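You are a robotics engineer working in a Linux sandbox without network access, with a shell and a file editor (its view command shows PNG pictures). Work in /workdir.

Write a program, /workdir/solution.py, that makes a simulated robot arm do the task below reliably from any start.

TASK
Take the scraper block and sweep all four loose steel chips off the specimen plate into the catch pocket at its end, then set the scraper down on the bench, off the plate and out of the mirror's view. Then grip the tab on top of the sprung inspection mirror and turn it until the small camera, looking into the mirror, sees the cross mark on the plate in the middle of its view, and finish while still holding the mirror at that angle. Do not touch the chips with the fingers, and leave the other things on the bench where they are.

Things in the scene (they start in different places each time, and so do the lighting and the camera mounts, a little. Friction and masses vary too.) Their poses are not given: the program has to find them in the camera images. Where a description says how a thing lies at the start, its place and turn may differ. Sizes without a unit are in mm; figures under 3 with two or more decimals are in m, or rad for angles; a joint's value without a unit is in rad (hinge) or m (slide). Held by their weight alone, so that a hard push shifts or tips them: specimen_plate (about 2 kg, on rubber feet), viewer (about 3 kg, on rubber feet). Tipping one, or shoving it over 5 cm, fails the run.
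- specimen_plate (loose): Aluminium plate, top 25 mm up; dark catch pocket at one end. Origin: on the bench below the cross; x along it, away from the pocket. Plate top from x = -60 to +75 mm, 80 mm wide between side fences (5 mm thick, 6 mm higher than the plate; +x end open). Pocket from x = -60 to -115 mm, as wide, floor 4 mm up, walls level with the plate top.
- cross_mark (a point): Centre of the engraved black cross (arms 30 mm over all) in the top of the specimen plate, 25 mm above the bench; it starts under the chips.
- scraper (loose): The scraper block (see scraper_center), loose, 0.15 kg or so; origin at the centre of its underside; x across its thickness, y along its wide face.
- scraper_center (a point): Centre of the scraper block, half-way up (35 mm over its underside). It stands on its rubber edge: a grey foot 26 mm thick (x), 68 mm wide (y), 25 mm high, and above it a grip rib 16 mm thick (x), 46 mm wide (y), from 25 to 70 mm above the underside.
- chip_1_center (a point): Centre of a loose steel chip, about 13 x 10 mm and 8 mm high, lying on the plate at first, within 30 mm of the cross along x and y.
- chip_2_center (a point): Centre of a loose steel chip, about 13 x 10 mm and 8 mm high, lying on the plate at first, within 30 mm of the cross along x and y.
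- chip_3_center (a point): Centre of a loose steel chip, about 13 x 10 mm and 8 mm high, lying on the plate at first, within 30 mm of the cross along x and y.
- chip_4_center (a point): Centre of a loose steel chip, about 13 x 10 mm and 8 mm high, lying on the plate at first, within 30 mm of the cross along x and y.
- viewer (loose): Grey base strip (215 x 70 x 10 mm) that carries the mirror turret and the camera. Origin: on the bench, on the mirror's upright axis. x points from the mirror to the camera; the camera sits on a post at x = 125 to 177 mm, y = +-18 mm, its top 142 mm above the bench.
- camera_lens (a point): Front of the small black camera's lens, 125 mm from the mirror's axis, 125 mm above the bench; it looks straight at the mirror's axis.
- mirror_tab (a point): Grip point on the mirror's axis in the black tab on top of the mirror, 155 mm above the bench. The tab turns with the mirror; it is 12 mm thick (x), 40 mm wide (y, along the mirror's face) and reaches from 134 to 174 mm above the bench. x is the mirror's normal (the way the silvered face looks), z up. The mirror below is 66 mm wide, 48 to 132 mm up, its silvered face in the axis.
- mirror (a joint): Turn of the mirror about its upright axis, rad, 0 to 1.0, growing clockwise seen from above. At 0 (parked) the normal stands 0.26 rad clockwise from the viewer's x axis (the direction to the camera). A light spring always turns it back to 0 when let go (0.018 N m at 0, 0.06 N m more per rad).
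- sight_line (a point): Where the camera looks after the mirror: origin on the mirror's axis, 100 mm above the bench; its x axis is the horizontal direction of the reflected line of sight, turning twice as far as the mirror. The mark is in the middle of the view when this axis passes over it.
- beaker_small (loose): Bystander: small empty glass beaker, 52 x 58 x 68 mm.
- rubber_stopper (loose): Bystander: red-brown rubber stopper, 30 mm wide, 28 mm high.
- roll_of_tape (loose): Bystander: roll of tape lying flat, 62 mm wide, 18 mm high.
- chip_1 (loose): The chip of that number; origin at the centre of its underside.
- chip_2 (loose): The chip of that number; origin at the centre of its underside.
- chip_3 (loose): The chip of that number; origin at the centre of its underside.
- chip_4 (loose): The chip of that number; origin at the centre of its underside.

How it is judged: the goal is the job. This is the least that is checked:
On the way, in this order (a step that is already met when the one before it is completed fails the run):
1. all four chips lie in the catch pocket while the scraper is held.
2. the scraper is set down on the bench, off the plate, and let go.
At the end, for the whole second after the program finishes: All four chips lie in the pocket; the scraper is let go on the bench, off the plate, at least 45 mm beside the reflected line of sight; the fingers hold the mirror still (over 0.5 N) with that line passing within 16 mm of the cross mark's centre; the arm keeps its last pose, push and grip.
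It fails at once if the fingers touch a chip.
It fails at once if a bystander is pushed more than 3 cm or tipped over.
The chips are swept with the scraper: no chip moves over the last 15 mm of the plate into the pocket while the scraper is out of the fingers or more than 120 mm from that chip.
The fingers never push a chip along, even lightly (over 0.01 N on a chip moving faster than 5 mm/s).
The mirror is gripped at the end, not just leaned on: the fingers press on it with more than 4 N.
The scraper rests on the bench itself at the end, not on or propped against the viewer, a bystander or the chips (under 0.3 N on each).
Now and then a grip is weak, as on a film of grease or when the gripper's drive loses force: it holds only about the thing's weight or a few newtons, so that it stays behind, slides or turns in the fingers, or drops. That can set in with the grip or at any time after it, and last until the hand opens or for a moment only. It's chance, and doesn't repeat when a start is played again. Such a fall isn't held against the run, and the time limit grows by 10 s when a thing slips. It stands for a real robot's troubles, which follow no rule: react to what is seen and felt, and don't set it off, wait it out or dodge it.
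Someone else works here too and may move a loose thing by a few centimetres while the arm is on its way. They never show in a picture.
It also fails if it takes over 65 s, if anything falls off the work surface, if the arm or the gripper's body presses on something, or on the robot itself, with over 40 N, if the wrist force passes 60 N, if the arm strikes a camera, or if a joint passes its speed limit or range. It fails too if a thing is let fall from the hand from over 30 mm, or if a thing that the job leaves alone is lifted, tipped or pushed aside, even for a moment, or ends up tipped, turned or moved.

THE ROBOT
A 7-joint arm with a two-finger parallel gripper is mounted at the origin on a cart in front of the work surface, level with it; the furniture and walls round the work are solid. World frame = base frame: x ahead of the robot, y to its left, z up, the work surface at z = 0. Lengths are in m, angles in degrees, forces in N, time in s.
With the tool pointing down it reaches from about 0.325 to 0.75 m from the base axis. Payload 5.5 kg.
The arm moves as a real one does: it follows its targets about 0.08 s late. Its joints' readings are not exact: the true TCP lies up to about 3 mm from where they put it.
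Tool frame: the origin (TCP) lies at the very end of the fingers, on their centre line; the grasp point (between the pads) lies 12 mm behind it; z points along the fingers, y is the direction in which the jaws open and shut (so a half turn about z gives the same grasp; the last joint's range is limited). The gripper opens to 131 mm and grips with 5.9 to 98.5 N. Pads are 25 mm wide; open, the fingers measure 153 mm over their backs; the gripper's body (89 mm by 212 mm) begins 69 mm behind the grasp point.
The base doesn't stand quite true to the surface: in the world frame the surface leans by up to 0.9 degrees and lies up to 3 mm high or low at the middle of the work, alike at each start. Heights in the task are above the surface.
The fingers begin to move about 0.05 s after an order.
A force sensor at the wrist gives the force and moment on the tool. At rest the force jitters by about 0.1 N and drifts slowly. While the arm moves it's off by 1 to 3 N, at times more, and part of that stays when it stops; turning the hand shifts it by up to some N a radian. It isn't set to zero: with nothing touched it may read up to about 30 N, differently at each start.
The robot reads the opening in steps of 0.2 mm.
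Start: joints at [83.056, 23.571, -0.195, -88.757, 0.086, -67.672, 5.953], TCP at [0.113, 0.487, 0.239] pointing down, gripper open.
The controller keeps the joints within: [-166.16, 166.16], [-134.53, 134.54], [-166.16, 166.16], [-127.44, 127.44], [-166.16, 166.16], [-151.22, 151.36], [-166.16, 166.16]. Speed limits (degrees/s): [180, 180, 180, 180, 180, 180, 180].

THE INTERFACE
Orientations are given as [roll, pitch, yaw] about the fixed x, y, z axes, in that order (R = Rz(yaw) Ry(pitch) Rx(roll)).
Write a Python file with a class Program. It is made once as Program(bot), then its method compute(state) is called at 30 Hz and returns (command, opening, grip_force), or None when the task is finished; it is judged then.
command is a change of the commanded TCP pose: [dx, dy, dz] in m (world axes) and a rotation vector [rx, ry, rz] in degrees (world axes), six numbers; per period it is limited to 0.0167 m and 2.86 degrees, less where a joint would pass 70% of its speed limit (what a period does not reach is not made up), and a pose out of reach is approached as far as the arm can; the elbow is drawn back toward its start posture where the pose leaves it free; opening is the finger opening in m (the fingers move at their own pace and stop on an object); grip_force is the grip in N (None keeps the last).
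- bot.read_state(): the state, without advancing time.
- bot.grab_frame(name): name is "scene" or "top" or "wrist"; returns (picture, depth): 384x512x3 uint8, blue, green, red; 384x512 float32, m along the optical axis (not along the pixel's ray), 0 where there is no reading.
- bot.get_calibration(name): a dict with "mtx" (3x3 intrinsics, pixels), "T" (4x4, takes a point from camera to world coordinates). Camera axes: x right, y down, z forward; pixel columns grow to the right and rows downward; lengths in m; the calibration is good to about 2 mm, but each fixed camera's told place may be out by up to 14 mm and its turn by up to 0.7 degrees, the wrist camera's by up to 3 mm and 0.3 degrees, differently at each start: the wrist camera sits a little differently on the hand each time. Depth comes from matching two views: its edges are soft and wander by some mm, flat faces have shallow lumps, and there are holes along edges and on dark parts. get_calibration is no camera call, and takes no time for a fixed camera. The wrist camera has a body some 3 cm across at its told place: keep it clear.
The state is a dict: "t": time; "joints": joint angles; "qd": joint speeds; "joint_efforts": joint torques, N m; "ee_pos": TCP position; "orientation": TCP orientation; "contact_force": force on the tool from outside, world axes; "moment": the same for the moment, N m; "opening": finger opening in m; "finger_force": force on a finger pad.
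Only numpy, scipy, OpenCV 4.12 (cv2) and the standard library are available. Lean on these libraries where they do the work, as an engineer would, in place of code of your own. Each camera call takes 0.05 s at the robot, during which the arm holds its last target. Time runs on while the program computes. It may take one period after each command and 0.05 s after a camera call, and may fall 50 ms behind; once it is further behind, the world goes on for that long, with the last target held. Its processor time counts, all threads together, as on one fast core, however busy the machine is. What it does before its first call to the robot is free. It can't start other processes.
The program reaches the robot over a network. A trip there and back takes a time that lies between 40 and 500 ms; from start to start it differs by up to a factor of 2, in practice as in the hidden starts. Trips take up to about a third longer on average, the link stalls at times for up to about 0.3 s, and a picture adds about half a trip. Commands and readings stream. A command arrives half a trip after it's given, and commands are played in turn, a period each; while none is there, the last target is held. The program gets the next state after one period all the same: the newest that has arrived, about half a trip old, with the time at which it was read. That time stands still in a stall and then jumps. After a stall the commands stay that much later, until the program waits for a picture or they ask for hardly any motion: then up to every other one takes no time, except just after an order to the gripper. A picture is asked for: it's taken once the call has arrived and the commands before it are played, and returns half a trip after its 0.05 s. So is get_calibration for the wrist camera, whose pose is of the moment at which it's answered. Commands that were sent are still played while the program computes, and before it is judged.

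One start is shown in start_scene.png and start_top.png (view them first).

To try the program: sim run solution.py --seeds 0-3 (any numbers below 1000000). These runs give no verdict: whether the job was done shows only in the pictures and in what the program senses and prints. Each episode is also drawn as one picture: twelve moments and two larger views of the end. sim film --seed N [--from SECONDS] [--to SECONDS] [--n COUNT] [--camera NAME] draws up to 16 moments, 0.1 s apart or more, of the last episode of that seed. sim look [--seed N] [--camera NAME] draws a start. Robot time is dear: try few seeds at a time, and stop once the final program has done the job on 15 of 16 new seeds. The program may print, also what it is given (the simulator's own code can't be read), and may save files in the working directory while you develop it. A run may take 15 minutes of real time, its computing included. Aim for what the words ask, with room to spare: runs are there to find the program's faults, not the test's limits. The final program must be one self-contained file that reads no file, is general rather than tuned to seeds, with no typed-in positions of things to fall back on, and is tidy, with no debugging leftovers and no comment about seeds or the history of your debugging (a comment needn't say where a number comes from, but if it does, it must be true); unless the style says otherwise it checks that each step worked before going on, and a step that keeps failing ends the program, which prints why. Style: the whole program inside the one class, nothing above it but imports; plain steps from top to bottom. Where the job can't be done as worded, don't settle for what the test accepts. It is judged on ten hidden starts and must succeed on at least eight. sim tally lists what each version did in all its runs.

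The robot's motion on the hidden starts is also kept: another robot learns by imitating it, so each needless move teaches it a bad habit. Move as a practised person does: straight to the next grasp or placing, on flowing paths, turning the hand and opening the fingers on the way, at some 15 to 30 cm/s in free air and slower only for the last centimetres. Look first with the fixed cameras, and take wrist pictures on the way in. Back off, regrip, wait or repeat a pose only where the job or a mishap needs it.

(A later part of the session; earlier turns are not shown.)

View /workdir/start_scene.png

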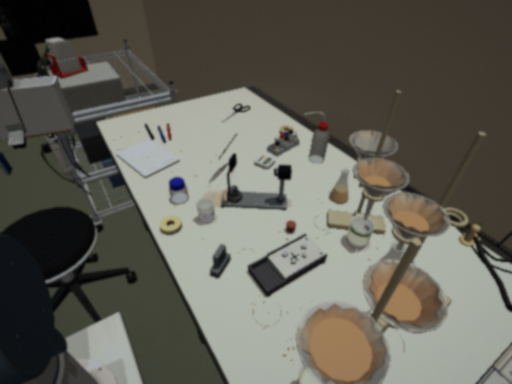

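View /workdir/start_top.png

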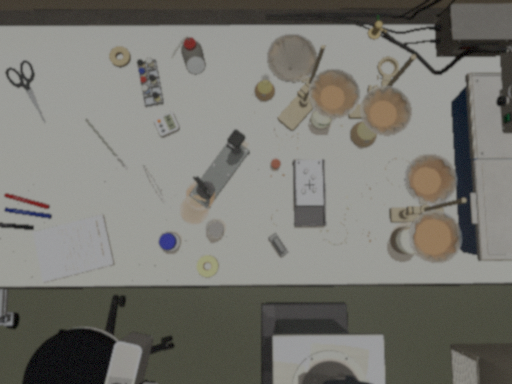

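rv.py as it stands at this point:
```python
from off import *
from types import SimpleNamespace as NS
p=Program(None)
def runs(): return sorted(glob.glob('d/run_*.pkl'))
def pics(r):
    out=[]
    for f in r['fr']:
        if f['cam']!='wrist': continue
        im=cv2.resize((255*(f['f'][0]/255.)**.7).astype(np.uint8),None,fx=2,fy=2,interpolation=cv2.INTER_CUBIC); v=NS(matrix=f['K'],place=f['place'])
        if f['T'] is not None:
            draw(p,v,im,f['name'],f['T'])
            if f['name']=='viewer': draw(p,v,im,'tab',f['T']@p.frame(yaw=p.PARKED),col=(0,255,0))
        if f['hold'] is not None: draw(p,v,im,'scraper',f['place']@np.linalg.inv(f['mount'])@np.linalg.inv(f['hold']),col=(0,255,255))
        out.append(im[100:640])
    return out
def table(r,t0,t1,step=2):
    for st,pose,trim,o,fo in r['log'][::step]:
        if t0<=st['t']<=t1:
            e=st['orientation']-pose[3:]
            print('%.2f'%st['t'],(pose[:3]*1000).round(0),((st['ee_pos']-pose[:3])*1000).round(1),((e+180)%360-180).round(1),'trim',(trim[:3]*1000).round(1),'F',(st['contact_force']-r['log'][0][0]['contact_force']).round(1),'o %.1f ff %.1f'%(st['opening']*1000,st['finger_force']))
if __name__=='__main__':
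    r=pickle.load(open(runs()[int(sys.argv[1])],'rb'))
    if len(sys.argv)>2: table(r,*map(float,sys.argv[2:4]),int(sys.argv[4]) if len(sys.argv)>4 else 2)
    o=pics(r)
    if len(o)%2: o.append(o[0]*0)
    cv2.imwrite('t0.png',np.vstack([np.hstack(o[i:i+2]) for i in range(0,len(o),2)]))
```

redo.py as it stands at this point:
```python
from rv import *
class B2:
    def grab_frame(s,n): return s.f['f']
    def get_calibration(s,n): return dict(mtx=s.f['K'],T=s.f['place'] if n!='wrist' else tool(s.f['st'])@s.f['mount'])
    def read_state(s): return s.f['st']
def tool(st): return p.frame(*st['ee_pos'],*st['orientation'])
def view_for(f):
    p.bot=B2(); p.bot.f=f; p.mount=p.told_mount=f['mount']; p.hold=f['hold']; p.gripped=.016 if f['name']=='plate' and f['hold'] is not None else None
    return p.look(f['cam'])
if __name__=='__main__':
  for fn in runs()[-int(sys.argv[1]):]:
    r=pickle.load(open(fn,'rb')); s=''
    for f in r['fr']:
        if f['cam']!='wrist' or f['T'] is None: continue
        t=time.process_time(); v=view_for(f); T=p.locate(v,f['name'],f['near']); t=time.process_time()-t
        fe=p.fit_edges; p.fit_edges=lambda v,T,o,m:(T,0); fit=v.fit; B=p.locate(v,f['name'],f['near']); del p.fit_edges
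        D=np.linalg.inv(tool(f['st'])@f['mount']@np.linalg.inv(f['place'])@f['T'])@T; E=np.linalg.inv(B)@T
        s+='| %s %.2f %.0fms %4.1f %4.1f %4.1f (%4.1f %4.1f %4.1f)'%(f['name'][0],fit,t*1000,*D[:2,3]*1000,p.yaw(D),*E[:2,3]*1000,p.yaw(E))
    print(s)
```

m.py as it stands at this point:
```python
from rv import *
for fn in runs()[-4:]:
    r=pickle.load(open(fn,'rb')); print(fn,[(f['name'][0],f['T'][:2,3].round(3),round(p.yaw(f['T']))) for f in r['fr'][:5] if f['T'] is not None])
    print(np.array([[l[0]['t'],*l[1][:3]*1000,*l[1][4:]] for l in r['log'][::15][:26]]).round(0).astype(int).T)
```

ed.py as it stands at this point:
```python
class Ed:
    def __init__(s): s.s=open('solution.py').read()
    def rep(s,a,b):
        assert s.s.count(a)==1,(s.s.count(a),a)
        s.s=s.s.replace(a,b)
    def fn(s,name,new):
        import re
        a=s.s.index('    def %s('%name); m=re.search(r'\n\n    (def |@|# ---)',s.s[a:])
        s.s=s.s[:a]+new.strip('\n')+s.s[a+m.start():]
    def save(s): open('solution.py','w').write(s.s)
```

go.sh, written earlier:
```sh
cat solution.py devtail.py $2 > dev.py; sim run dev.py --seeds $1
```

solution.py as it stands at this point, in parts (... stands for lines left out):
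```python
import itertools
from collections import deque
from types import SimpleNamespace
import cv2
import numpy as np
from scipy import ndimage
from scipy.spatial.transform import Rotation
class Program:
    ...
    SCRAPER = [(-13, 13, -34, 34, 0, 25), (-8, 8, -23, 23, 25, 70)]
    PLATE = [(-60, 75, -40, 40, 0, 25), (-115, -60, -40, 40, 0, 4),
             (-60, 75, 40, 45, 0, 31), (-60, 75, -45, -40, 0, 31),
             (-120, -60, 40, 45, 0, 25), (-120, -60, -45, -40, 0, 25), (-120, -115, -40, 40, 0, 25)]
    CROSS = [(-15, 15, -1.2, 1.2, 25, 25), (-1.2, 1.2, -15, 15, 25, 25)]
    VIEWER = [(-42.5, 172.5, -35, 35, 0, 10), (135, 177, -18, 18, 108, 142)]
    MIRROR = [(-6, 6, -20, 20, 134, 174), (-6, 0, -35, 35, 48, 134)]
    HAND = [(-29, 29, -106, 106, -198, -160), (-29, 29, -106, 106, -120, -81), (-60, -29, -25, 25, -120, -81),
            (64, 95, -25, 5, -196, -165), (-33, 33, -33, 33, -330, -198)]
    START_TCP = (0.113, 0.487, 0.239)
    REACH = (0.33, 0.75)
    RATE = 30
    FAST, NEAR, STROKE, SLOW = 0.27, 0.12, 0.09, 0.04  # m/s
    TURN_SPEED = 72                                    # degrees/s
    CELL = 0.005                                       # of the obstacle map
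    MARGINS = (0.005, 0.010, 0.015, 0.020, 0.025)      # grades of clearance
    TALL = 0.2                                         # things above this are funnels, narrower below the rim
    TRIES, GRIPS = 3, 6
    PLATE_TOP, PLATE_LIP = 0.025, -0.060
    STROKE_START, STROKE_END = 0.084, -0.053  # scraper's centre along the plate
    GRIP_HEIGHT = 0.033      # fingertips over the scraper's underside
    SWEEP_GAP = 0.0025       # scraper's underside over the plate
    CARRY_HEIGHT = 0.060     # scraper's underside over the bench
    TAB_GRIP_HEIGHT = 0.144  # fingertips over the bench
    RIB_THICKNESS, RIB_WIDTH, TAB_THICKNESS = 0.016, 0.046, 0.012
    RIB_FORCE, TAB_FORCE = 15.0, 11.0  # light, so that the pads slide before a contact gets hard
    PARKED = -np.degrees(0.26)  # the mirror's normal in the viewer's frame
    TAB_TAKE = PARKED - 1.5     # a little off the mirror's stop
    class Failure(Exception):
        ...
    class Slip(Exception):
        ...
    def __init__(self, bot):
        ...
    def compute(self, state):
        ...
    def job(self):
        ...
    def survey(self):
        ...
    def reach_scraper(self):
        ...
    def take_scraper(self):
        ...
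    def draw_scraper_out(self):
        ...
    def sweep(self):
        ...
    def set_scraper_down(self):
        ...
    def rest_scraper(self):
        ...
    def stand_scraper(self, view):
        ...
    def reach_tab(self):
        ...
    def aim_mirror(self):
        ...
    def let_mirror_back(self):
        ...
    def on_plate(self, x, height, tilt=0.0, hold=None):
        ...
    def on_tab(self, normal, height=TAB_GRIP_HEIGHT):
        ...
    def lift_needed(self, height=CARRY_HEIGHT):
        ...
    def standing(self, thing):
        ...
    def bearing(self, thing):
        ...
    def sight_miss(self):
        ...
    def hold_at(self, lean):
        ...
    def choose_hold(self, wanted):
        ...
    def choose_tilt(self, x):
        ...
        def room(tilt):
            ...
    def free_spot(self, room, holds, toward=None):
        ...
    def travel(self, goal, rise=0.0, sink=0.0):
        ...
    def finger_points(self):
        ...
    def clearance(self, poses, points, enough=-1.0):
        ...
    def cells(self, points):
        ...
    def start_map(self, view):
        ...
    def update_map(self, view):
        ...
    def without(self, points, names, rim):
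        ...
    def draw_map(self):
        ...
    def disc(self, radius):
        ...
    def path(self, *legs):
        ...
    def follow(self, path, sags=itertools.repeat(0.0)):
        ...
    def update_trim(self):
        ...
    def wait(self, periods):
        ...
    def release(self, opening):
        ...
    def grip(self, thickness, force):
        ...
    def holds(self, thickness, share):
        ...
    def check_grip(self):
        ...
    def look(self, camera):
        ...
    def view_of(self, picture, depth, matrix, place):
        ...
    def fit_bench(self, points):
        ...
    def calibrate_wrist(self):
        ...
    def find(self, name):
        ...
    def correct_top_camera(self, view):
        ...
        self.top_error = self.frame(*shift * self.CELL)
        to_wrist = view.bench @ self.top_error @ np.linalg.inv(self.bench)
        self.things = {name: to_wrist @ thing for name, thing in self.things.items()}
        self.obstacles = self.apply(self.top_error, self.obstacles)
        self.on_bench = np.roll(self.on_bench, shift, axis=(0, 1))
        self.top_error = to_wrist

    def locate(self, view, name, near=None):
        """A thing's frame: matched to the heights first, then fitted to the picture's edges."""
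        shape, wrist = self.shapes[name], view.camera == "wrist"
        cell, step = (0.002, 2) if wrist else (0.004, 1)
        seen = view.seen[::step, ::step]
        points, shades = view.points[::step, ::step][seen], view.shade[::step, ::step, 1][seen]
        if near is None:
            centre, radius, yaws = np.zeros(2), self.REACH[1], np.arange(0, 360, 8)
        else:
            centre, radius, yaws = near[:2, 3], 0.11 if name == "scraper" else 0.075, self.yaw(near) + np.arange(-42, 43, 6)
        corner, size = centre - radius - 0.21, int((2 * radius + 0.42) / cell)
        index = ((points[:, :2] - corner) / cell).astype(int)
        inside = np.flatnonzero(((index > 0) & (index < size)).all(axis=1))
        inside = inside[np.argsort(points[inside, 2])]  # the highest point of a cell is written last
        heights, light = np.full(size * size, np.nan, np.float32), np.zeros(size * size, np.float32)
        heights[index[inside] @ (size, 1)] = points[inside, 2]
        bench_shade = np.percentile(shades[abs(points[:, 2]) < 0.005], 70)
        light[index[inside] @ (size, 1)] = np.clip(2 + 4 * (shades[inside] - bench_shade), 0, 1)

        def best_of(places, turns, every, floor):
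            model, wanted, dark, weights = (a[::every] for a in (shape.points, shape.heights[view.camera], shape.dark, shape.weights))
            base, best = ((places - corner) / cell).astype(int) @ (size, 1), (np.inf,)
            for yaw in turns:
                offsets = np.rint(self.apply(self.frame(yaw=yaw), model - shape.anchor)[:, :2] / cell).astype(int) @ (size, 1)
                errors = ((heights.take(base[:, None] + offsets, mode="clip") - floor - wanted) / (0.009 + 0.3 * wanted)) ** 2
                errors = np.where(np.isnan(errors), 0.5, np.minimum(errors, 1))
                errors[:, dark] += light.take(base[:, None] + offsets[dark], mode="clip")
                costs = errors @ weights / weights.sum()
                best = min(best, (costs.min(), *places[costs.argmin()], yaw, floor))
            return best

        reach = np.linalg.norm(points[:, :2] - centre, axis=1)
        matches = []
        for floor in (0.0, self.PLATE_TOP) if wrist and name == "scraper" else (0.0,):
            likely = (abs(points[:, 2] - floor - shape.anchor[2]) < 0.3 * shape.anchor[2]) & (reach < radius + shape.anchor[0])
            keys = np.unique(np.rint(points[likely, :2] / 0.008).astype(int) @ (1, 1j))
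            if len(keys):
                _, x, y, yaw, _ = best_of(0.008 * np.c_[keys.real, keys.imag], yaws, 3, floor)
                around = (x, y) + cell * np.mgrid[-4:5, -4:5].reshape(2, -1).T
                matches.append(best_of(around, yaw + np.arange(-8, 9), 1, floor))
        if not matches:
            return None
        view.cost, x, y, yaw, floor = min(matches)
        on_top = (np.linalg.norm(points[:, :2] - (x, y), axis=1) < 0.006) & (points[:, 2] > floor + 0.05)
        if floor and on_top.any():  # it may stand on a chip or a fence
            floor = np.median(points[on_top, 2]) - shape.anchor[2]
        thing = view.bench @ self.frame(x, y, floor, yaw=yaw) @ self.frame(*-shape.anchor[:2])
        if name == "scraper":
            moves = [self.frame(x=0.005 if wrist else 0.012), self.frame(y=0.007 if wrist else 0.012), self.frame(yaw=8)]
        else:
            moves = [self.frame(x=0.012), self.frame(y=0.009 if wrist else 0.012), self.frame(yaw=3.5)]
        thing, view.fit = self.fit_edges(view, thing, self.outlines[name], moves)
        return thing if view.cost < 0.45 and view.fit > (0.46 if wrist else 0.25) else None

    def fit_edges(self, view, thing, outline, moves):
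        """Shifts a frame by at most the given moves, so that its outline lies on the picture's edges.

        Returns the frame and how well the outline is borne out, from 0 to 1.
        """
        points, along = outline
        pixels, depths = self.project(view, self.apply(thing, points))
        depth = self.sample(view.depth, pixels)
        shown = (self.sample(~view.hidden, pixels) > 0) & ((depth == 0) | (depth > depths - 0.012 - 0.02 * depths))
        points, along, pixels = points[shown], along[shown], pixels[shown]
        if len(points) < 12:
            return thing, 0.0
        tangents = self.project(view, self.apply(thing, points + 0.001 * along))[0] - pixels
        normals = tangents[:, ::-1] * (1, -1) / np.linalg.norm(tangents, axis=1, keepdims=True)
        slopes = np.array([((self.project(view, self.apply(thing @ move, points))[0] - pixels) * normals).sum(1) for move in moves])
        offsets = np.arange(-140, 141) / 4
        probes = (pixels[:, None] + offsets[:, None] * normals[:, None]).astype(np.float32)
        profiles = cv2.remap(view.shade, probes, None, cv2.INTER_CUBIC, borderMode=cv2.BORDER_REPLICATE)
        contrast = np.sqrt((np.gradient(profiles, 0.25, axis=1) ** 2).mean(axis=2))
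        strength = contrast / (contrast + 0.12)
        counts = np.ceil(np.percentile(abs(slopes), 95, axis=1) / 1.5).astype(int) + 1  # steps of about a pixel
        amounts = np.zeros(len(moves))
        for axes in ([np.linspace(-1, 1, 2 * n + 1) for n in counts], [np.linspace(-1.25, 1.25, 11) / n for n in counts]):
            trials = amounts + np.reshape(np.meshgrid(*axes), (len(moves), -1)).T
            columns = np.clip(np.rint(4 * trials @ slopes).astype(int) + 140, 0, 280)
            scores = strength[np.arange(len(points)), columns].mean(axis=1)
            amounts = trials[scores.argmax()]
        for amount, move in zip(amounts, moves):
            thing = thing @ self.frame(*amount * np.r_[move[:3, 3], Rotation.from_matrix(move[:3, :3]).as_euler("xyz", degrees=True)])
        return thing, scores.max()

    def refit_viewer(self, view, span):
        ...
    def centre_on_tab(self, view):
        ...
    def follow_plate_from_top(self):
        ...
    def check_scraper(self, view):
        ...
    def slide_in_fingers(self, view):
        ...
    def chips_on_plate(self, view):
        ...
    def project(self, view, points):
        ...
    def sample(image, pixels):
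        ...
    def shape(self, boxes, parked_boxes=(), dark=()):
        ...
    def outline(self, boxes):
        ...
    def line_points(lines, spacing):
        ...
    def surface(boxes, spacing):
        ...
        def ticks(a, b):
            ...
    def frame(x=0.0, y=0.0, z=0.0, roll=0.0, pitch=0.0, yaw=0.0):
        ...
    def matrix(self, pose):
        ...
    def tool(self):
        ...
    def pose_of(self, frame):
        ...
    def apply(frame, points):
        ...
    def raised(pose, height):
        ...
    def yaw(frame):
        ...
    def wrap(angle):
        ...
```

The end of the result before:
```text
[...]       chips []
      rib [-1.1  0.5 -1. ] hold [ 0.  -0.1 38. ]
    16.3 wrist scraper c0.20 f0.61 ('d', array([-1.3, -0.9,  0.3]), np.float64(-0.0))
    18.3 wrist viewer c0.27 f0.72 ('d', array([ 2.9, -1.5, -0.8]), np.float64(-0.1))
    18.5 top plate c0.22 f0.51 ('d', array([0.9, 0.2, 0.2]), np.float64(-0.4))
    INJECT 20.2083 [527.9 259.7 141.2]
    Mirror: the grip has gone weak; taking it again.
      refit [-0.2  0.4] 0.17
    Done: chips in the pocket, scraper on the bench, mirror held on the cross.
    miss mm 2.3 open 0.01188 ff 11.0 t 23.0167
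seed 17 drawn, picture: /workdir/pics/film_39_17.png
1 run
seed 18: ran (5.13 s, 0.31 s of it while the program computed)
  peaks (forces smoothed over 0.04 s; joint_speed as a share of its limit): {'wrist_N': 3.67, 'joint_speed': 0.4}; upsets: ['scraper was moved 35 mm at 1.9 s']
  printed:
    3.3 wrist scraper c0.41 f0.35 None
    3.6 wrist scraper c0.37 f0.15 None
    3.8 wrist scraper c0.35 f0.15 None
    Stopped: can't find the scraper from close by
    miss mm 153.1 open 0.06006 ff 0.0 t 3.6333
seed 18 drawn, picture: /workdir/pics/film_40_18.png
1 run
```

```bash
cd /workdir; python3 rv.py -1; cp t0.png t1.png; python3 rv.py -3; cat > m.py <<'E'
from redo import *
r=pickle.load(open(runs()[-1],'rb')); f=r['fr'][3]; v=view_for(f); print(f['near'],[ (g['name'],g['T'][:2,3],p.yaw(g['T'])) for g in r['fr'][:3]])
a=cv2.imread('t1.png')[:540,:1024]; b=cv2.resize(hcol(v.points[...,2],v.seen*1,-.01,.1),None,fx=2,fy=2,interpolation=0)[100:640]
cv2.imwrite('t0.png',np.vstack([np.hstack([a,b]),cv2.imread('t0.png')[:540]]))
E
python3 m.py; sim film --seed 16 --from 4.3 --to 6.5 --n 12
```

View /workdir/t0.png

```text
[[ 0.5    -0.866   0.0074  0.5118]
 [ 0.866   0.5    -0.0022  0.3509]
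 [-0.0018  0.0076  1.      0.0013]
 [ 0.      0.      0.      1.    ]] [('scraper', array([0.5168, 0.3609]), np.float64(-120.00442787450307)), ('plate', array([ 0.5604, -0.027 ]), np.float64(-16.95951981544248)), ('viewer', array([0.5244, 0.1743]), np.float64(-28.90879326318156))]
picture: /workdir/pics/part_3_16.png
```

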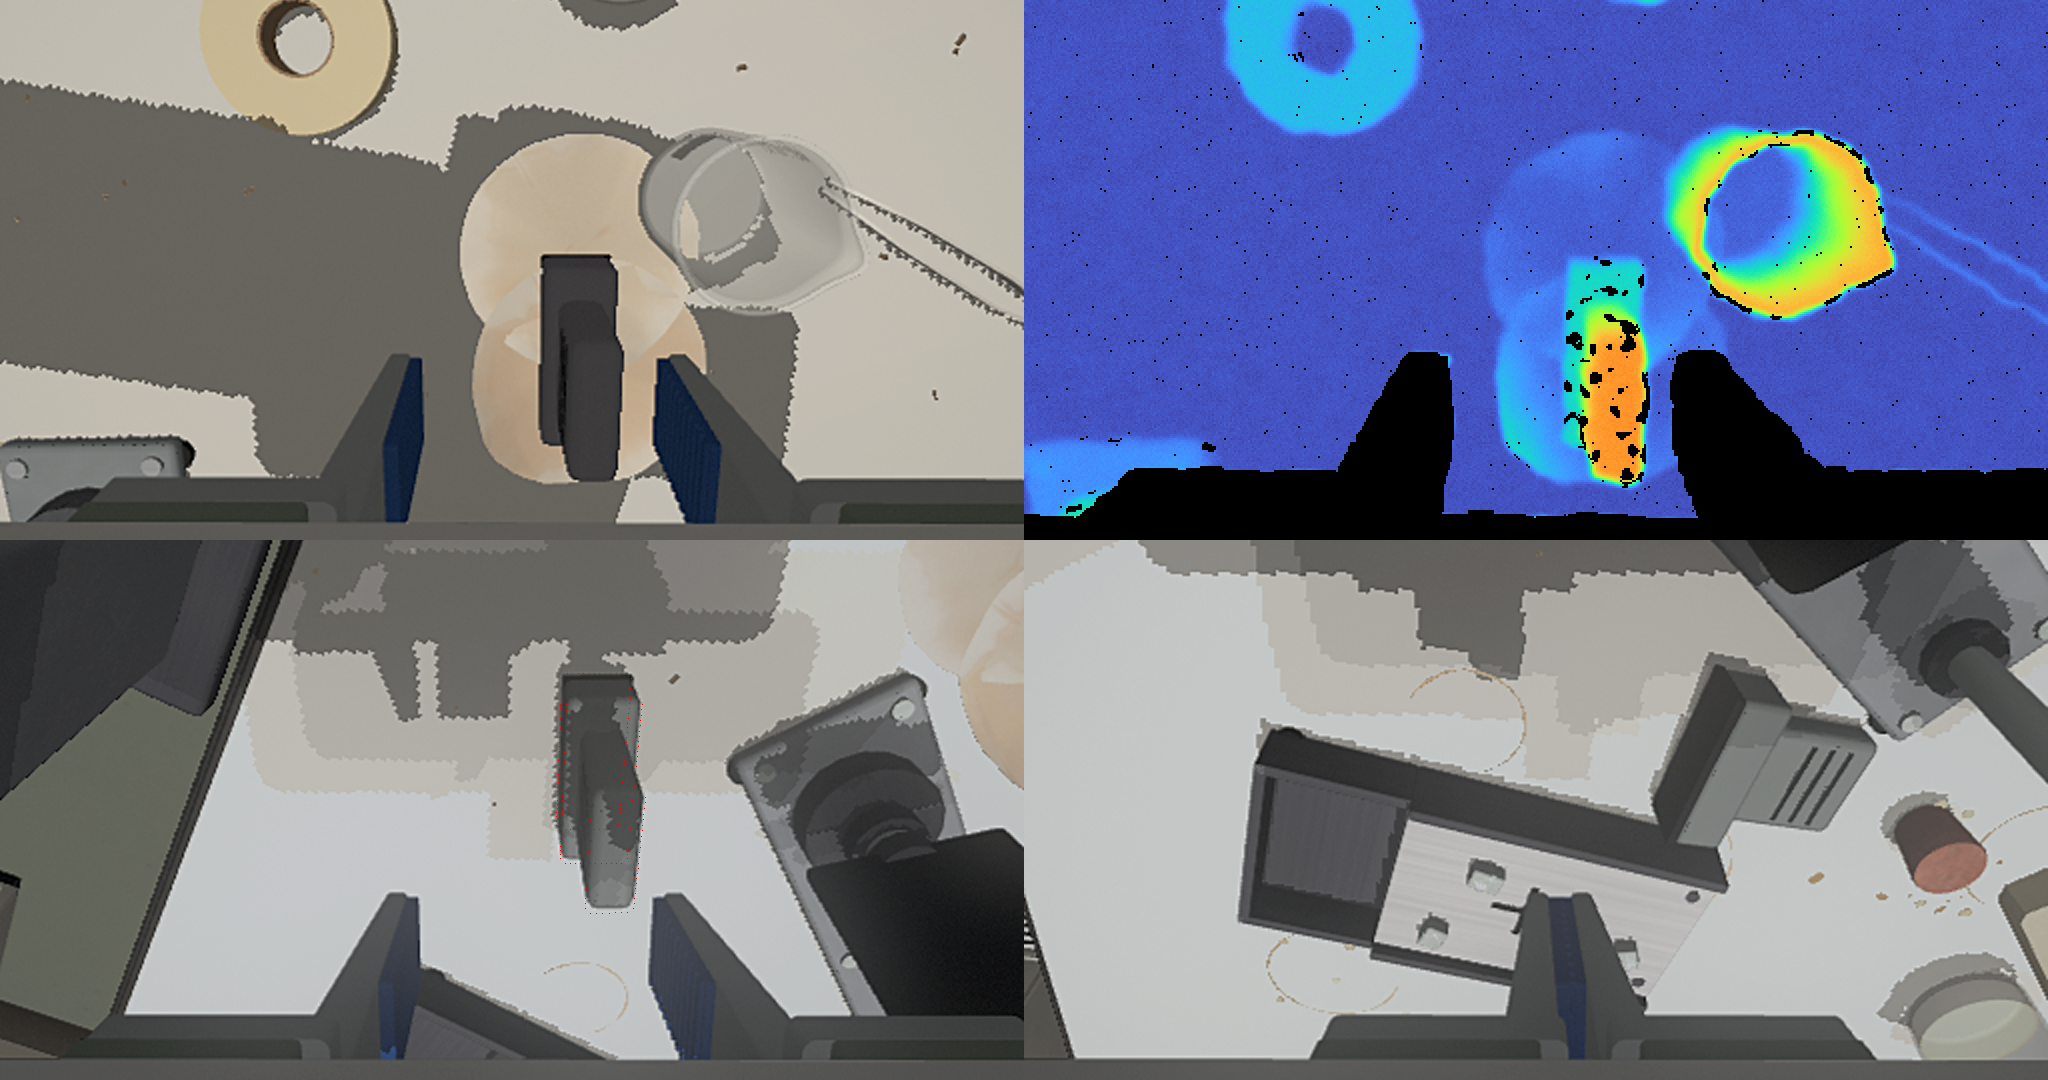

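```bash
cd /workdir; python3 - <<'E'
s=open('solution.py').read()
a=s.index('    def locate('); b=s.index('    def fit_edges(')
s=s[:a]+'''    def locate(self, view, name, near=None):
        """A thing's frame, or None: of the best matches to the heights, the one that the picture's edges bear out."""
        wrist = view.camera == "wrist"
        if name == "scraper":
            moves = [self.frame(x=0.006 if wrist else 0.012), self.frame(y=0.007 if wrist else 0.012), self.frame(yaw=8)]
        else:
            moves = [self.frame(x=0.012), self.frame(y=0.009 if wrist else 0.012), self.frame(yaw=3.5)]
        best, best_merit = None, -np.inf
        matches = self.match_heights(view, name, near)
        for cost, thing in matches[:3]:
            if cost < min(0.5, matches[0][0] + 0.12):
                thing, fit = self.fit_edges(view, thing, self.outlines[name], moves)
                view.tried = getattr(view, "tried", []) + [(round(float(cost), 2), round(float(fit), 2))]
                if fit > (0.45 if wrist else 0.25) and fit - cost > best_merit:
                    best, best_merit = thing, fit - cost
                    view.cost, view.fit = cost, fit
        return best

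    def match_heights(self, view, name, near):
        """The places where a thing's shape suits the heights seen, as (cost, frame), the best first."""
        shape, wrist = self.shapes[name], view.camera == "wrist"
        if near is None:
            centre, radius, yaws = np.zeros(2), self.REACH[1], np.arange(0, 180 if name == "scraper" else 360, 8)
        else:
            centre, radius, yaws = near[:2, 3], 0.11 if name == "scraper" else 0.075, self.yaw(near) + np.arange(-42, 43, 6)

        # Maps of height and lightness, seen from straight above.
        cell, step = (0.002, 2) if wrist else (0.004, 1)
        seen = view.seen[::step, ::step]
        points, shades = view.points[::step, ::step][seen], view.shade[::step, ::step, 1][seen]
        corner, size = centre - radius - 0.21, int((2 * radius + 0.42) / cell)
        index = ((points[:, :2] - corner) / cell).astype(int)
        inside = np.flatnonzero(((index > 0) & (index < size)).all(axis=1))
        inside = inside[np.argsort(points[inside, 2])]  # the highest point of a cell is written last
        heights, light = np.full(size * size, np.nan, np.float32), np.zeros(size * size, np.float32)
        heights[index[inside] @ (size, 1)] = points[inside, 2]
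        bench_shade = np.percentile(shades[abs(points[:, 2]) < 0.005], 70)
        light[index[inside] @ (size, 1)] = np.clip(2 + 4 * (shades[inside] - bench_shade), 0, 1)

        def costs_of(places, turns, floor, every):
            """The least cost at each place of the shape's anchor, and the yaw that gives it."""
            model, wanted, dark, weights = (a[::every] for a in (shape.points, shape.heights[view.camera], shape.dark, shape.weights))
            base, costs = ((places - corner) / cell).astype(int) @ (size, 1), []
            for yaw in turns:
                offsets = np.rint(self.apply(self.frame(yaw=yaw), model - shape.anchor)[:, :2] / cell).astype(int) @ (size, 1)
                errors = ((heights.take(base[:, None] + offsets, mode="clip") - floor - wanted) / (0.009 + 0.3 * wanted)) ** 2
                errors = np.where(np.isnan(errors), 0.5, np.minimum(errors, 1))
                errors[:, dark] += light.take(base[:, None] + offsets[dark], mode="clip")
                costs.append(errors @ weights / weights.sum())
            return np.min(costs, axis=0), turns[np.argmin(costs, axis=0)]

        matches = []
        within = np.linalg.norm(points[:, :2] - centre, axis=1) < radius + shape.anchor[0]
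        for floor in (0.0, self.PLATE_TOP) if wrist and name == "scraper" else (0.0,):  # a slip may leave it on the plate
            likely = within & (abs(points[:, 2] - floor - shape.anchor[2]) < 0.3 * shape.anchor[2])
            keys = np.unique(np.rint(points[likely, :2] / (2 * cell)) @ (1, 1j)) if name == "scraper" else np.unique(np.rint(points[likely, :2] / 0.008) @ (1, 1j))
            places = (2 * cell if name == "scraper" else 0.008) * np.c_[keys.real, keys.imag]
            costs, turns = costs_of(places, yaws, floor, 3)
            for _ in range(3):
                if not len(costs) or costs.min() > 0.6:
                    break
                place, yaw = places[costs.argmin()], turns[costs.argmin()]
                costs[np.linalg.norm(places - place, axis=1) < 0.03] = np.inf
                around = place + cell * np.mgrid[-4:5, -4:5].reshape(2, -1).T
                fine, fine_turns = costs_of(around, yaw + np.arange(-8, 9, 2), floor, 1)
                place, z = around[fine.argmin()], floor
                if floor:  # it may stand on a chip or a fence
                    z = np.median(points[np.argsort(np.linalg.norm(points[:, :2] - place, axis=1))[:15], 2]) - shape.anchor[2]
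                thing = view.bench @ self.frame(*place, z, yaw=fine_turns[fine.argmin()]) @ self.frame(*-shape.anchor[:2])
                matches.append((fine.min(), thing))
        return sorted(matches, key=lambda match: match[0])

'''+s[b:]
s=s.replace('''            keys = np.unique(np.rint(points[likely, :2] / (2 * cell)) @ (1, 1j)) if name == "scraper" else np.unique(np.rint(points[likely, :2] / 0.008) @ (1, 1j))
            places = (2 * cell if name == "scraper" else 0.008) * np.c_[keys.real, keys.imag]
''','''            spacing = 0.004 if name == "scraper" else 0.008
            keys = np.unique(np.rint(points[likely, :2] / spacing) @ (1, 1j))
            places = spacing * np.c_[keys.real, keys.imag]
''')
open('solution.py','w').write(s)
E
cat > m.py <<'E'
from redo import *
for fn in runs()[3:]:
    r=pickle.load(open(fn,'rb')); s=''
    for f in r['fr']:
        if f['name']!='scraper' and f['T'] is not None and f['cam']=='wrist' and 0: continue
        if f['cam']=='top': p.mount=None
        v=view_for(dict(f,mount=f['mount'] if f['mount'] is not None else np.eye(4))); t=time.process_time(); T=p.locate(v,f['name'],f['near']); t=time.process_time()-t
        d='None' if T is None else 'new' if f['T'] is None else np.linalg.norm(((tool(f['st'])@f['mount']@np.linalg.inv(f['place']) if f['cam']=='wrist' else np.eye(4))@f['T']-T)[:3,3])*1000
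        tr=getattr(v,'tried',[])
        if isinstance(d,str) or d>2 or len(tr)>1 or t>.15: s+='| %s %s %.0fms %s %s'%(f['cam'][0],f['name'][0],t*1000,d if isinstance(d,str) else round(d,1),tr)
    print(s)
E
OMP_NUM_THREADS=1 python3 m.py
```

```text
| t p 146ms 0.4 [(0.21, 0.46), (0.25, 0.46), (0.29, 0.43)]| t v 97ms 2.4 [(0.35, 0.36), (0.42, 0.34)]| w p 191ms 0.1 [(0.2, 0.69), (0.32, 0.44)]| w p 160ms 0.1 [(0.2, 0.69), (0.29, 0.47), (0.31, 0.21)]| w v 54ms 2.6 [(0.27, 0.71)]| t p 85ms 0.3 [(0.24, 0.46), (0.31, 0.38), (0.36, 0.28)]
| t p 129ms 0.4 [(0.2, 0.53), (0.29, 0.51)]| t v 136ms 2.6 [(0.31, 0.45), (0.33, 0.43), (0.4, 0.44)]| w p 178ms 0.0 [(0.21, 0.64), (0.28, 0.45), (0.32, 0.21)]| w v 57ms 2.5 [(0.27, 0.73)]
| t p 87ms 0.2 [(0.18, 0.55), (0.26, 0.53)]| t v 81ms 2.3 [(0.35, 0.43)]| w p 124ms 0.1 [(0.23, 0.57), (0.26, 0.45), (0.32, 0.21)]| w p 150ms 0.1 [(0.19, 0.52), (0.28, 0.33)]| w v 45ms 2.3 [(0.3, 0.62)]| t p 78ms 1.7 [(0.22, 0.51), (0.29, 0.43), (0.32, 0.46)]
| t p 91ms 0.4 [(0.2, 0.53), (0.31, 0.51)]| t v 104ms 3.1 [(0.32, 0.45)]| w p 108ms 0.4 [(0.24, 0.67), (0.32, 0.23), (0.34, 0.53)]| w v 48ms 2.6 [(0.26, 0.64)]| t p 68ms 0.2 [(0.21, 0.52), (0.31, 0.41)]
| t p 123ms 0.6 [(0.19, 0.53), (0.26, 0.53)]| t v 118ms 0.4 [(0.34, 0.42), (0.43, 0.44)]| w p 94ms 7.8 [(0.22, 0.56), (0.31, 0.42)]| w p 226ms 0.4 [(0.19, 0.58), (0.3, 0.14), (0.31, 0.17)]| t p 71ms 0.1 [(0.23, 0.54), (0.33, 0.33)]
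| t p 145ms 0.4 [(0.21, 0.46), (0.25, 0.46), (0.29, 0.43)]| t v 126ms 0.3 [(0.35, 0.36), (0.42, 0.34)]| w p 127ms 0.0 [(0.22, 0.69), (0.3, 0.46)]| t p 95ms 0.2 [(0.23, 0.46), (0.32, 0.44), (0.35, 0.22)]
| t p 99ms 0.3 [(0.2, 0.53), (0.29, 0.51)]| t v 113ms 0.9 [(0.31, 0.45), (0.33, 0.43), (0.4, 0.44)]| w p 123ms 0.1 [(0.19, 0.67), (0.28, 0.48), (0.31, 0.2)]| t p 53ms 0.1 [(0.22, 0.54), (0.32, 0.51)]
| t p 92ms 0.4 [(0.18, 0.53), (0.3, 0.34)]| t v 85ms 0.3 [(0.33, 0.48), (0.44, 0.44)]| w p 82ms 0.0 [(0.18, 0.62), (0.29, 0.47)]| t p 84ms 0.7 [(0.21, 0.53), (0.27, 0.43), (0.29, 0.5)]
| t p 124ms 0.2 [(0.21, 0.53), (0.29, 0.32)]| t v 102ms 0.0 [(0.35, 0.44), (0.45, 0.43), (0.46, 0.05)]| w p 103ms 0.3 [(0.2, 0.62), (0.27, 0.48), (0.32, 0.18)]| w s 27ms None [(0.3, 0.39)]
| t v 99ms 1.0 [(0.31, 0.38), (0.41, 0.38)]| w p 100ms 0.2 [(0.24, 0.63), (0.26, 0.66), (0.33, 0.25)]| w p 108ms 0.2 [(0.22, 0.68), (0.33, 0.5), (0.33, 0.52)]| w p 80ms 0.2 [(0.2, 0.6), (0.26, 0.38)]
| t v 114ms 0.0 [(0.33, 0.4), (0.45, 0.39)]| w p 104ms 0.0 [(0.19, 0.55), (0.29, 0.35)]| t p 59ms 0.0 [(0.24, 0.46), (0.3, 0.45)]
| t p 103ms 0.7 [(0.19, 0.56), (0.27, 0.53)]| t v 90ms 0.0 [(0.35, 0.49), (0.44, 0.46), (0.46, 0.31)]| w p 105ms 0.0 [(0.18, 0.67), (0.24, 0.52), (0.29, 0.23)]| w p 61ms None [(0.45, 0.22), (0.49, 0.17)]| w p 36ms None [(0.46, 0.19)]| w p 70ms None [(0.45, 0.22), (0.48, 0.17)]
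| t p 106ms 0.0 [(0.23, 0.46), (0.32, 0.38)]| t v 87ms 0.1 [(0.34, 0.42), (0.43, 0.4)]| w p 148ms 0.2 [(0.27, 0.61), (0.33, 0.13), (0.33, 0.47)]| t p 75ms 0.0 [(0.27, 0.45), (0.33, 0.39), (0.34, 0.43)]
| t p 109ms 0.7 [(0.19, 0.56), (0.27, 0.53)]| t v 92ms 0.0 [(0.35, 0.49), (0.44, 0.46), (0.46, 0.31)]| w p 97ms 0.0 [(0.17, 0.66), (0.24, 0.53), (0.29, 0.22)]| t p 58ms 0.0 [(0.2, 0.55), (0.28, 0.53)]
| t v 103ms 0.0 [(0.34, 0.41), (0.42, 0.44)]| w p 89ms 0.1 [(0.22, 0.72), (0.33, 0.55)]| t p 50ms 0.2 [(0.21, 0.51), (0.27, 0.49)]
| t p 85ms 0.0 [(0.16, 0.53), (0.28, 0.39)]| t v 85ms 0.0 [(0.36, 0.47), (0.45, 0.44)]| w s 9ms None []| w s 11ms None []| w s 9ms None []
| t p 102ms 0.1 [(0.17, 0.52), (0.24, 0.49), (0.27, 0.5)]| t v 102ms 0.0 [(0.29, 0.42), (0.41, 0.4)]| w p 100ms 0.3 [(0.2, 0.69), (0.24, 0.54), (0.3, 0.24)]| w p 120ms 0.1 [(0.21, 0.68), (0.26, 0.52), (0.32, 0.21)]| t p 60ms 0.1 [(0.23, 0.5), (0.31, 0.44), (0.34, 0.31)]| w v 64ms new [(0.4, 0.72), (0.49, 0.2), (0.49, 0.26)]| w v 67ms None [(0.48, 0.21), (0.49, 0.17), (0.49, 0.19)]| w v 55ms None [(0.48, 0.22), (0.49, 0.22), (0.5, 0.16)]
| t p 91ms 0.0 [(0.16, 0.53), (0.28, 0.39)]| t v 89ms 0.0 [(0.36, 0.47), (0.45, 0.44)]| w s 42ms None [(0.44, 0.36), (0.46, 0.22), (0.48, 0.12)]| w s 37ms None [(0.48, 0.12), (0.48, 0.07), (0.5, 0.21)]| w s 31ms None [(0.49, 0.13), (0.5, 0.23)]
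| t p 97ms 0.1 [(0.17, 0.52), (0.24, 0.49), (0.27, 0.5)]| t v 86ms 0.0 [(0.29, 0.42), (0.41, 0.4)]| w p 89ms 0.3 [(0.23, 0.63), (0.27, 0.5), (0.33, 0.17)]| w p 149ms 0.1 [(0.22, 0.6), (0.32, 0.14)]| t p 75ms 0.0 [(0.22, 0.51), (0.26, 0.49), (0.3, 0.49)]
| t v 86ms 0.0 [(0.33, 0.48), (0.41, 0.44)]| w s 47ms None [(0.36, 0.16), (0.41, 0.26), (0.48, 0.15)]| w s 49ms new [(0.37, 0.15), (0.37, 0.56), (0.45, 0.15)]| w s 51ms new [(0.35, 0.15), (0.37, 0.56), (0.45, 0.12)]
```

```bash
cd /workdir; python3 - <<'E'
from ed import Ed
e=Ed()
e.rep("- floor - wanted) / (0.009 + 0.3 * wanted)) ** 2","- floor - wanted) / (slack + 0.25 * wanted)) ** 2")
e.rep("        # Maps of height and lightness",'        slack = 0.018 if name == "scraper" else 0.010  # it may stand in a spill\n\n        # Maps of height and lightness')
e.rep("np.arange(-42, 43, 6)\n\n        slack","np.arange(-42, 43, 6)\n        slack")
e.rep("                    view.cost, view.fit = cost, fit\n","                    view.cost, view.fit = cost, fit\n                if fit > (0.6 if wrist else 0.45):\n                    break\n")
e.save()
E
OMP_NUM_THREADS=1 python3 m.py; sed -i 's/^    print(s)/    print(s)/; s/if isinstance(d,str) or d>2 or len(tr)>1 or t>.15/if f["name"]=="scraper"/' m.py; python3 m.py | sed 's/[0-9]*ms//g'
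```

```text
| t v 129ms 2.4 [(0.34, 0.36), (0.42, 0.33)]| w v 39ms 2.6 [(0.27, 0.71)]
| t v 105ms 2.6 [(0.31, 0.45), (0.33, 0.44), (0.4, 0.44)]| w v 41ms 2.5 [(0.27, 0.73)]
| t v 76ms 2.9 [(0.34, 0.43)]| w p 110ms 0.1 [(0.23, 0.57), (0.26, 0.46), (0.32, 0.21)]| w p 117ms 0.1 [(0.18, 0.52), (0.28, 0.33)]| w v 38ms 2.1 [(0.3, 0.61)]
| t v 82ms 2.3 [(0.32, 0.45)]| w v 38ms 2.6 [(0.27, 0.64)]
| t v 90ms 0.4 [(0.34, 0.42), (0.43, 0.44)]| w p 91ms 7.8 [(0.22, 0.56), (0.32, 0.13)]| w p 156ms 0.4 [(0.19, 0.58), (0.29, 0.14), (0.31, 0.17)]
| t v 92ms 0.3 [(0.34, 0.36), (0.42, 0.33)]
| t v 95ms 0.9 [(0.31, 0.45), (0.33, 0.44), (0.4, 0.44)]

| t v 95ms 0.0 [(0.34, 0.44), (0.45, 0.42), (0.46, 0.05)]| w s 38ms None [(0.27, 0.39)]
| t v 121ms 1.0 [(0.31, 0.38), (0.41, 0.38)]| w p 97ms 0.2 [(0.2, 0.6), (0.26, 0.38)]
| t v 93ms 0.0 [(0.33, 0.4), (0.44, 0.39)]| w p 132ms 0.0 [(0.19, 0.55), (0.29, 0.35)]
| w p 69ms None [(0.45, 0.22), (0.49, 0.17)]| w p 35ms None [(0.46, 0.19)]| w p 79ms None [(0.45, 0.22), (0.48, 0.17)]
| t v 114ms 0.1 [(0.33, 0.42), (0.43, 0.4)]| t p 84ms 2.3 [(0.26, 0.44), (0.33, 0.43)]

| t v 106ms 0.0 [(0.34, 0.41), (0.41, 0.44)]
| w s 29ms None [(0.44, 0.38), (0.46, 0.3)]| w s 30ms None [(0.43, 0.23), (0.45, 0.23)]| w s 31ms None [(0.45, 0.37), (0.46, 0.21)]
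| t v 117ms 0.0 [(0.29, 0.42), (0.4, 0.4)]| w v 43ms new [(0.4, 0.72)]| w v 64ms None [(0.49, 0.21), (0.49, 0.19), (0.49, 0.17)]| w v 59ms None [(0.49, 0.22), (0.49, 0.22), (0.49, 0.16)]
| w s 44ms None [(0.42, 0.22), (0.44, 0.29), (0.46, 0.37)]| w s 46ms None [(0.37, 0.38), (0.44, 0.25), (0.45, 0.25)]| w s 33ms None [(0.41, 0.37), (0.46, 0.24)]
| t v 90ms 0.0 [(0.29, 0.42), (0.4, 0.4)]| w p 151ms 0.1 [(0.21, 0.6), (0.32, 0.14)]
| w s 34ms new [(0.25, 0.55), (0.33, 0.16)]| w s 34ms new [(0.25, 0.51), (0.33, 0.21)]| w s 42ms new [(0.24, 0.56), (0.33, 0.13), (0.36, 0.36)]
| t s  0.5 [(0.07, 0.42)]| w s  0.0 [(0.11, 0.65)]| w s  0.4 [(0.17, 0.67)]
| t s  0.3 [(0.07, 0.52)]| w s  0.8 [(0.12, 0.56)]| w s  0.3 [(0.17, 0.59)]
| t s  0.6 [(0.09, 0.46)]| w s  0.2 [(0.11, 0.62)]| w s  0.1 [(0.18, 0.57)]
| t s  0.7 [(0.1, 0.41)]| w s  1.6 [(0.15, 0.65)]| w s  1.0 [(0.16, 0.6)]
| t s  0.1 [(0.1, 0.39)]| w s  0.2 [(0.11, 0.62)]| w s  0.2 [(0.16, 0.61)]
| t s  0.7 [(0.07, 0.42)]| w s  0.2 [(0.11, 0.64)]| w s  0.0 [(0.17, 0.69)]
| t s  0.1 [(0.07, 0.52)]| w s  0.2 [(0.14, 0.57)]| w s  0.2 [(0.18, 0.63)]
| t s  0.2 [(0.07, 0.46)]| w s  0.7 [(0.12, 0.64)]| w s  0.0 [(0.18, 0.7)]
| t s  0.0 [(0.07, 0.51)]| w s  0.5 [(0.1, 0.57)]| w s  0.1 [(0.18, 0.64)]| w s  0.3 [(0.18, 0.65)]| w s  None [(0.27, 0.39)]
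| t s  0.0 [(0.05, 0.45)]| w s  0.1 [(0.13, 0.68)]| w s  0.4 [(0.21, 0.59)]| w s  0.1 [(0.17, 0.68)]
| t s  0.8 [(0.07, 0.42)]| w s  0.4 [(0.17, 0.61)]| w s  0.4 [(0.19, 0.59)]| w s  0.1 [(0.18, 0.62)]
| t s  0.1 [(0.1, 0.52)]| w s  0.1 [(0.14, 0.55)]
| t s  0.0 [(0.1, 0.39)]| w s  0.1 [(0.1, 0.62)]| w s  0.1 [(0.14, 0.67)]| w s  0.1 [(0.17, 0.68)]
| t s  0.1 [(0.1, 0.52)]| w s  1.2 [(0.15, 0.53)]| w s  0.2 [(0.18, 0.57)]
| t s  0.0 [(0.08, 0.5)]| w s  0.1 [(0.16, 0.52)]| w s  0.3 [(0.09, 0.62)]| w s  0.7 [(0.28, 0.54)]| w s  0.7 [(0.17, 0.63)]
| t s  0.0 [(0.09, 0.51)]| w s  0.2 [(0.15, 0.55)]| w s  0.3 [(0.11, 0.6)]| w s  None [(0.44, 0.38), (0.46, 0.3)]| w s  None [(0.43, 0.23), (0.45, 0.23)]| w s  None [(0.45, 0.37), (0.46, 0.21)]
| t s  0.3 [(0.05, 0.46)]| w s  0.1 [(0.14, 0.65)]| w s  0.3 [(0.12, 0.63)]| w s  0.1 [(0.18, 0.7)]
| t s  0.0 [(0.09, 0.51)]| w s  0.5 [(0.17, 0.55)]| w s  None [(0.42, 0.22), (0.44, 0.29), (0.46, 0.37)]| w s  None [(0.37, 0.38), (0.44, 0.25), (0.45, 0.25)]| w s  None [(0.41, 0.37), (0.46, 0.24)]
| t s  0.3 [(0.05, 0.46)]| w s  0.3 [(0.15, 0.65)]| w s  0.0 [(0.16, 0.54)]| w s  0.0 [(0.17, 0.61)]
| t s  1.7 [(0.12, 0.46)]| w s  new [(0.25, 0.55), (0.33, 0.16)]| w s  new [(0.25, 0.51), (0.33, 0.21)]| w s  new [(0.24, 0.56), (0.33, 0.13), (0.36, 0.36)]
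```

```bash
cd /workdir; cat > brief.sh <<'E'
sh go.sh $1 | grep -v "tab \[\|top shift\|drawn" | sed "s/ err .*//; s/('d', array//; s/np.float64//; s/peaks.*limit)://" | cut -c1-190
E
sh brief.sh 18-25
```

```text
seed 18: ran (27.41 s, 1.25 s of it while the program computed)
   {'wrist_N': 19.51, 'joint_speed': 0.4}; upsets: ['scraper was moved 35 mm at 1.8 s']
  printed:
    3.1 wrist scraper c0.25 f0.52 ([32.4, 15.1, -0.2]), (0.0))
    7.4 wrist plate c0.20 f0.53 ([ 4.2, -2.3,  0.3]), (-0.4))
      rib [-0.7 -2.5 -2. ] hold [ 0.   1.1 31.8]
    Scraper: it has slid in the fingers; taking it again.
    9.9 wrist scraper c0.17 f0.60 ([-0.6,  1.6, -0.2]), (-0.0))
    Scraper: the grip has gone weak; taking it again.
    12.5 wrist scraper c0.16 f0.56 ([-5. ,  1.2,  0.4]), (-0.0))
    15.8 wrist plate c0.20 f0.54 ([ 0.4,  0. , -0. ]), (0.1))
      rib [-2.2 -0.5 -2. ] hold [ 0.   0.2 33.2]
      chips [25.0, -40.0]
    19.5 wrist plate c0.20 f0.56 ([-0.3,  0.1, -0.1]), (0.2))
      chips []
      rib [ 0.6 -0.5  1. ] hold [ 0.   0.2 33.2]
    21.8 wrist scraper c0.18 f0.62 ([-0.9, -0.5, -0.2]), (-0.6))
      refit [ 0.7 -0.5] -0.25
    23.6 wrist viewer c0.26 f0.66 ([0. , 2.3, 0.6]), (0.2))
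    23.7 top plate c0.23 f0.53 ([-0. , -0.2,  0.1]), (0.0))
      refit [0.8 0.4] 0.00
    Done: chips in the pocket, scraper on the bench, mirror held on the cross.
    miss mm -0.3 open 0.01188 ff 11.0 t 26.0583
seed 19: ran (19.72 s, 0.62 s of it while the program computed)
   {'wrist_N': 25.05, 'joint_speed': 0.35}
  printed:
      hold 0.016 16
    3.1 wrist scraper c0.11 f0.62 ([-0.4, -4.2, -0. ]), (-1.2))
      refit [-2.2 -3.9] -0.75
      hold 0.016 16
    7.0 wrist plate c0.25 f0.60 ([ 2.9, -6.1,  1.2]), (-0.4))
      rib [-2.1 -0.5 -1. ] hold [ 0.  -0.  36.8]
      chips [-30.0, 13.0, 53.0, -19.0]
    10.7 wrist plate c0.20 f0.57 ([-0.8, -0.9, -0.1]), (-0.1))
      chips []
      rib [-2.1 -0.5 -1. ] hold [ 0.  -0.  36.8]
    13.1 wrist scraper c0.19 f0.65 ([-1.3, -2.1, -0.1]), (0.3))
    15.2 wrist viewer c0.27 f0.71 ([ 3.7, -0.4, -0.2]), (0.1))
    15.7 top plate c0.21 f0.51 ([ 1.1,  0.3, -0.3]), (-0.0))
      refit [0.6 0.4] -0.00
    Done: chips in the pocket, scraper on the bench, mirror held on the cross.
    miss mm -0.4 open 0.012045 ff 11.0 t 18.3333
seed 20: ran (11.77 s, 0.66 s of it while the program computed)
   {'wrist_N': 4.25, 'joint_speed': 0.7}; upsets: ['scraper was moved 26 mm at 2.5 s']
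  printed:
      hold 0.016 16
    4.0 wrist scraper c0.17 f0.56 ([0.6, 1.9, 0. ]), (0.4))
      refit [-0.  0.] -0.00
    9.8 wrist plate c9.00 f9.00 None
    10.1 wrist plate c9.00 f9.00 None
    10.3 wrist plate c9.00 f9.00 None
    Stopped: can't find the plate from close by
    miss mm -451.1 open 0.016005 ff 15.0 t 10.1667
seed 21: ran (19.39 s, 0.66 s of it while the program computed)
   {'wrist_N': 20.75, 'joint_speed': 0.3}
  printed:
    2.8 wrist scraper c0.12 f0.66 ([ 0.8,  2.3, -0. ]), (-1.2))
    6.7 wrist plate c0.17 f0.69 ([3.9, 0.6, 0.1]), (0.5))
      rib [-1.1  0.  -1. ] hold [ 0.   0.4 33.2]
      chips [19.0, 24.0]
    10.8 wrist plate c0.19 f0.69 ([-0.6,  0.2, -0.1]), (0.1))
      chips []
      rib [-1.1  0.  -1. ] hold [ 0.   0.4 33.2]
    12.9 wrist scraper c0.16 f0.70 ([-1. ,  0.5,  0.3]), (-0.0))
    15.1 wrist viewer c0.26 f0.64 ([-3.1,  6.4, -0.6]), (-0.0))
    15.2 top plate c0.17 f0.52 ([-2. ,  0.8,  0.3]), (-0.2))
      refit [-1.   1.2] -0.00
    Done: chips in the pocket, scraper on the bench, mirror held on the cross.
    miss mm 0.7 open 0.012045 ff 11.0 t 18.0417
seed 22: stopped at 6.32 s: the arm or the gripper's body pressed on something with over 40 N (gripper body/arm wrist3 on funnel_stand_1_c4) (6.32 s, 0.39 s of it while the program computed)
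   {'wrist_N': 42.16, 'joint_speed': 0.68}
  printed:
    2.6 wrist scraper c0.13 f0.67 ([-3.1,  0.6,  0. ]), (1.6))
seed 23: ran (18.74 s, 0.83 s of it while the program computed)
   {'wrist_N': 19.98, 'joint_speed': 0.3}; upsets: ['scraper was moved 27 mm at 1.2 s']
  printed:
    2.4 wrist scraper c0.11 f0.56 ([24.3, 15.5, -0.1]), (1.6))
      refit [0.5 3.1] -0.17
    6.5 wrist plate c0.23 f0.65 ([10.7, -0.1, -1.5]), (0.4))
      rib [-1.6 -0.5 -1. ] hold [ 0.  -0.8 31.9]
      chips [-24.0, 42.0, 21.0, -28.0]
    10.3 wrist plate c0.21 f0.61 ([-0.4, -0.6,  0.3]), (0.2))
      chips []
      rib [-2.1 -0.5 -1. ] hold [ 0.  -0.8 31.9]
    13.0 wrist scraper c0.17 f0.66 ([-2. , -3.5,  0.2]), (-0.0))
    14.9 wrist viewer c0.29 f0.63 ([ 1.6, -0.1, -0.1]), (0.8))
    15.1 top plate c0.15 f0.52 ([ 0.2, -0. , -0.1]), (0.0))
      refit [-1.6  0.4] 0.08
    Done: chips in the pocket, scraper on the bench, mirror held on the cross.
    miss mm -0.6 open 0.01188 ff 11.0 t 17.375
seed 24: ran (18.96 s, 0.66 s of it while the program computed)
   {'wrist_N': 19.74, 'joint_speed': 0.48}; upsets: ['scraper was moved 35 mm at 1.9 s']
  printed:
    3.1 wrist scraper c0.16 f0.66 ([-30.1,  -9. ,   0.2]), (0.8))
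    6.9 wrist plate c0.20 f0.73 ([ 4.7, -0.2,  0.9]), (-0.5))
      rib [-1.7  0.  -2. ] hold [ 0.  -0.8 32.3]
      chips [-12.0, 48.0, 23.0, -28.0]
    10.4 wrist plate c0.19 f0.67 ([ 0.1,  0.2, -0.4]), (0.1))
      chips []
      rib [-1.2  0.  -2. ] hold [ 0.  -0.8 32.3]
    12.5 wrist scraper c0.16 f0.67 ([-2.1, -0.9, -0.1]), (-0.3))
    14.9 wrist viewer c0.27 f0.71 ([ 2.6,  6.9, -0.3]), (-0.1))
    15.1 top plate c0.20 f0.49 ([-0.2, -0.3, -0.3]), (-0.0))
      refit [0.  0.4] 0.17
    Done: chips in the pocket, scraper on the bench, mirror held on the cross.
    miss mm 0.9 open 0.01188 ff 11.0 t 17.5917
seed 25: stopped at 6.37 s: the arm or the gripper's body pressed on something with over 40 N (gripper body/arm wrist3 on funnel_stand_2_c3) (6.37 s, 0.31 s of it while the program computed)
   {'wrist_N': 37.76, 'joint_speed': 0.62}
  printed:
    3.3 wrist scraper c0.14 f0.64 ([ 3.9, -3.6, -0. ]), (-0.4))
8 run
```

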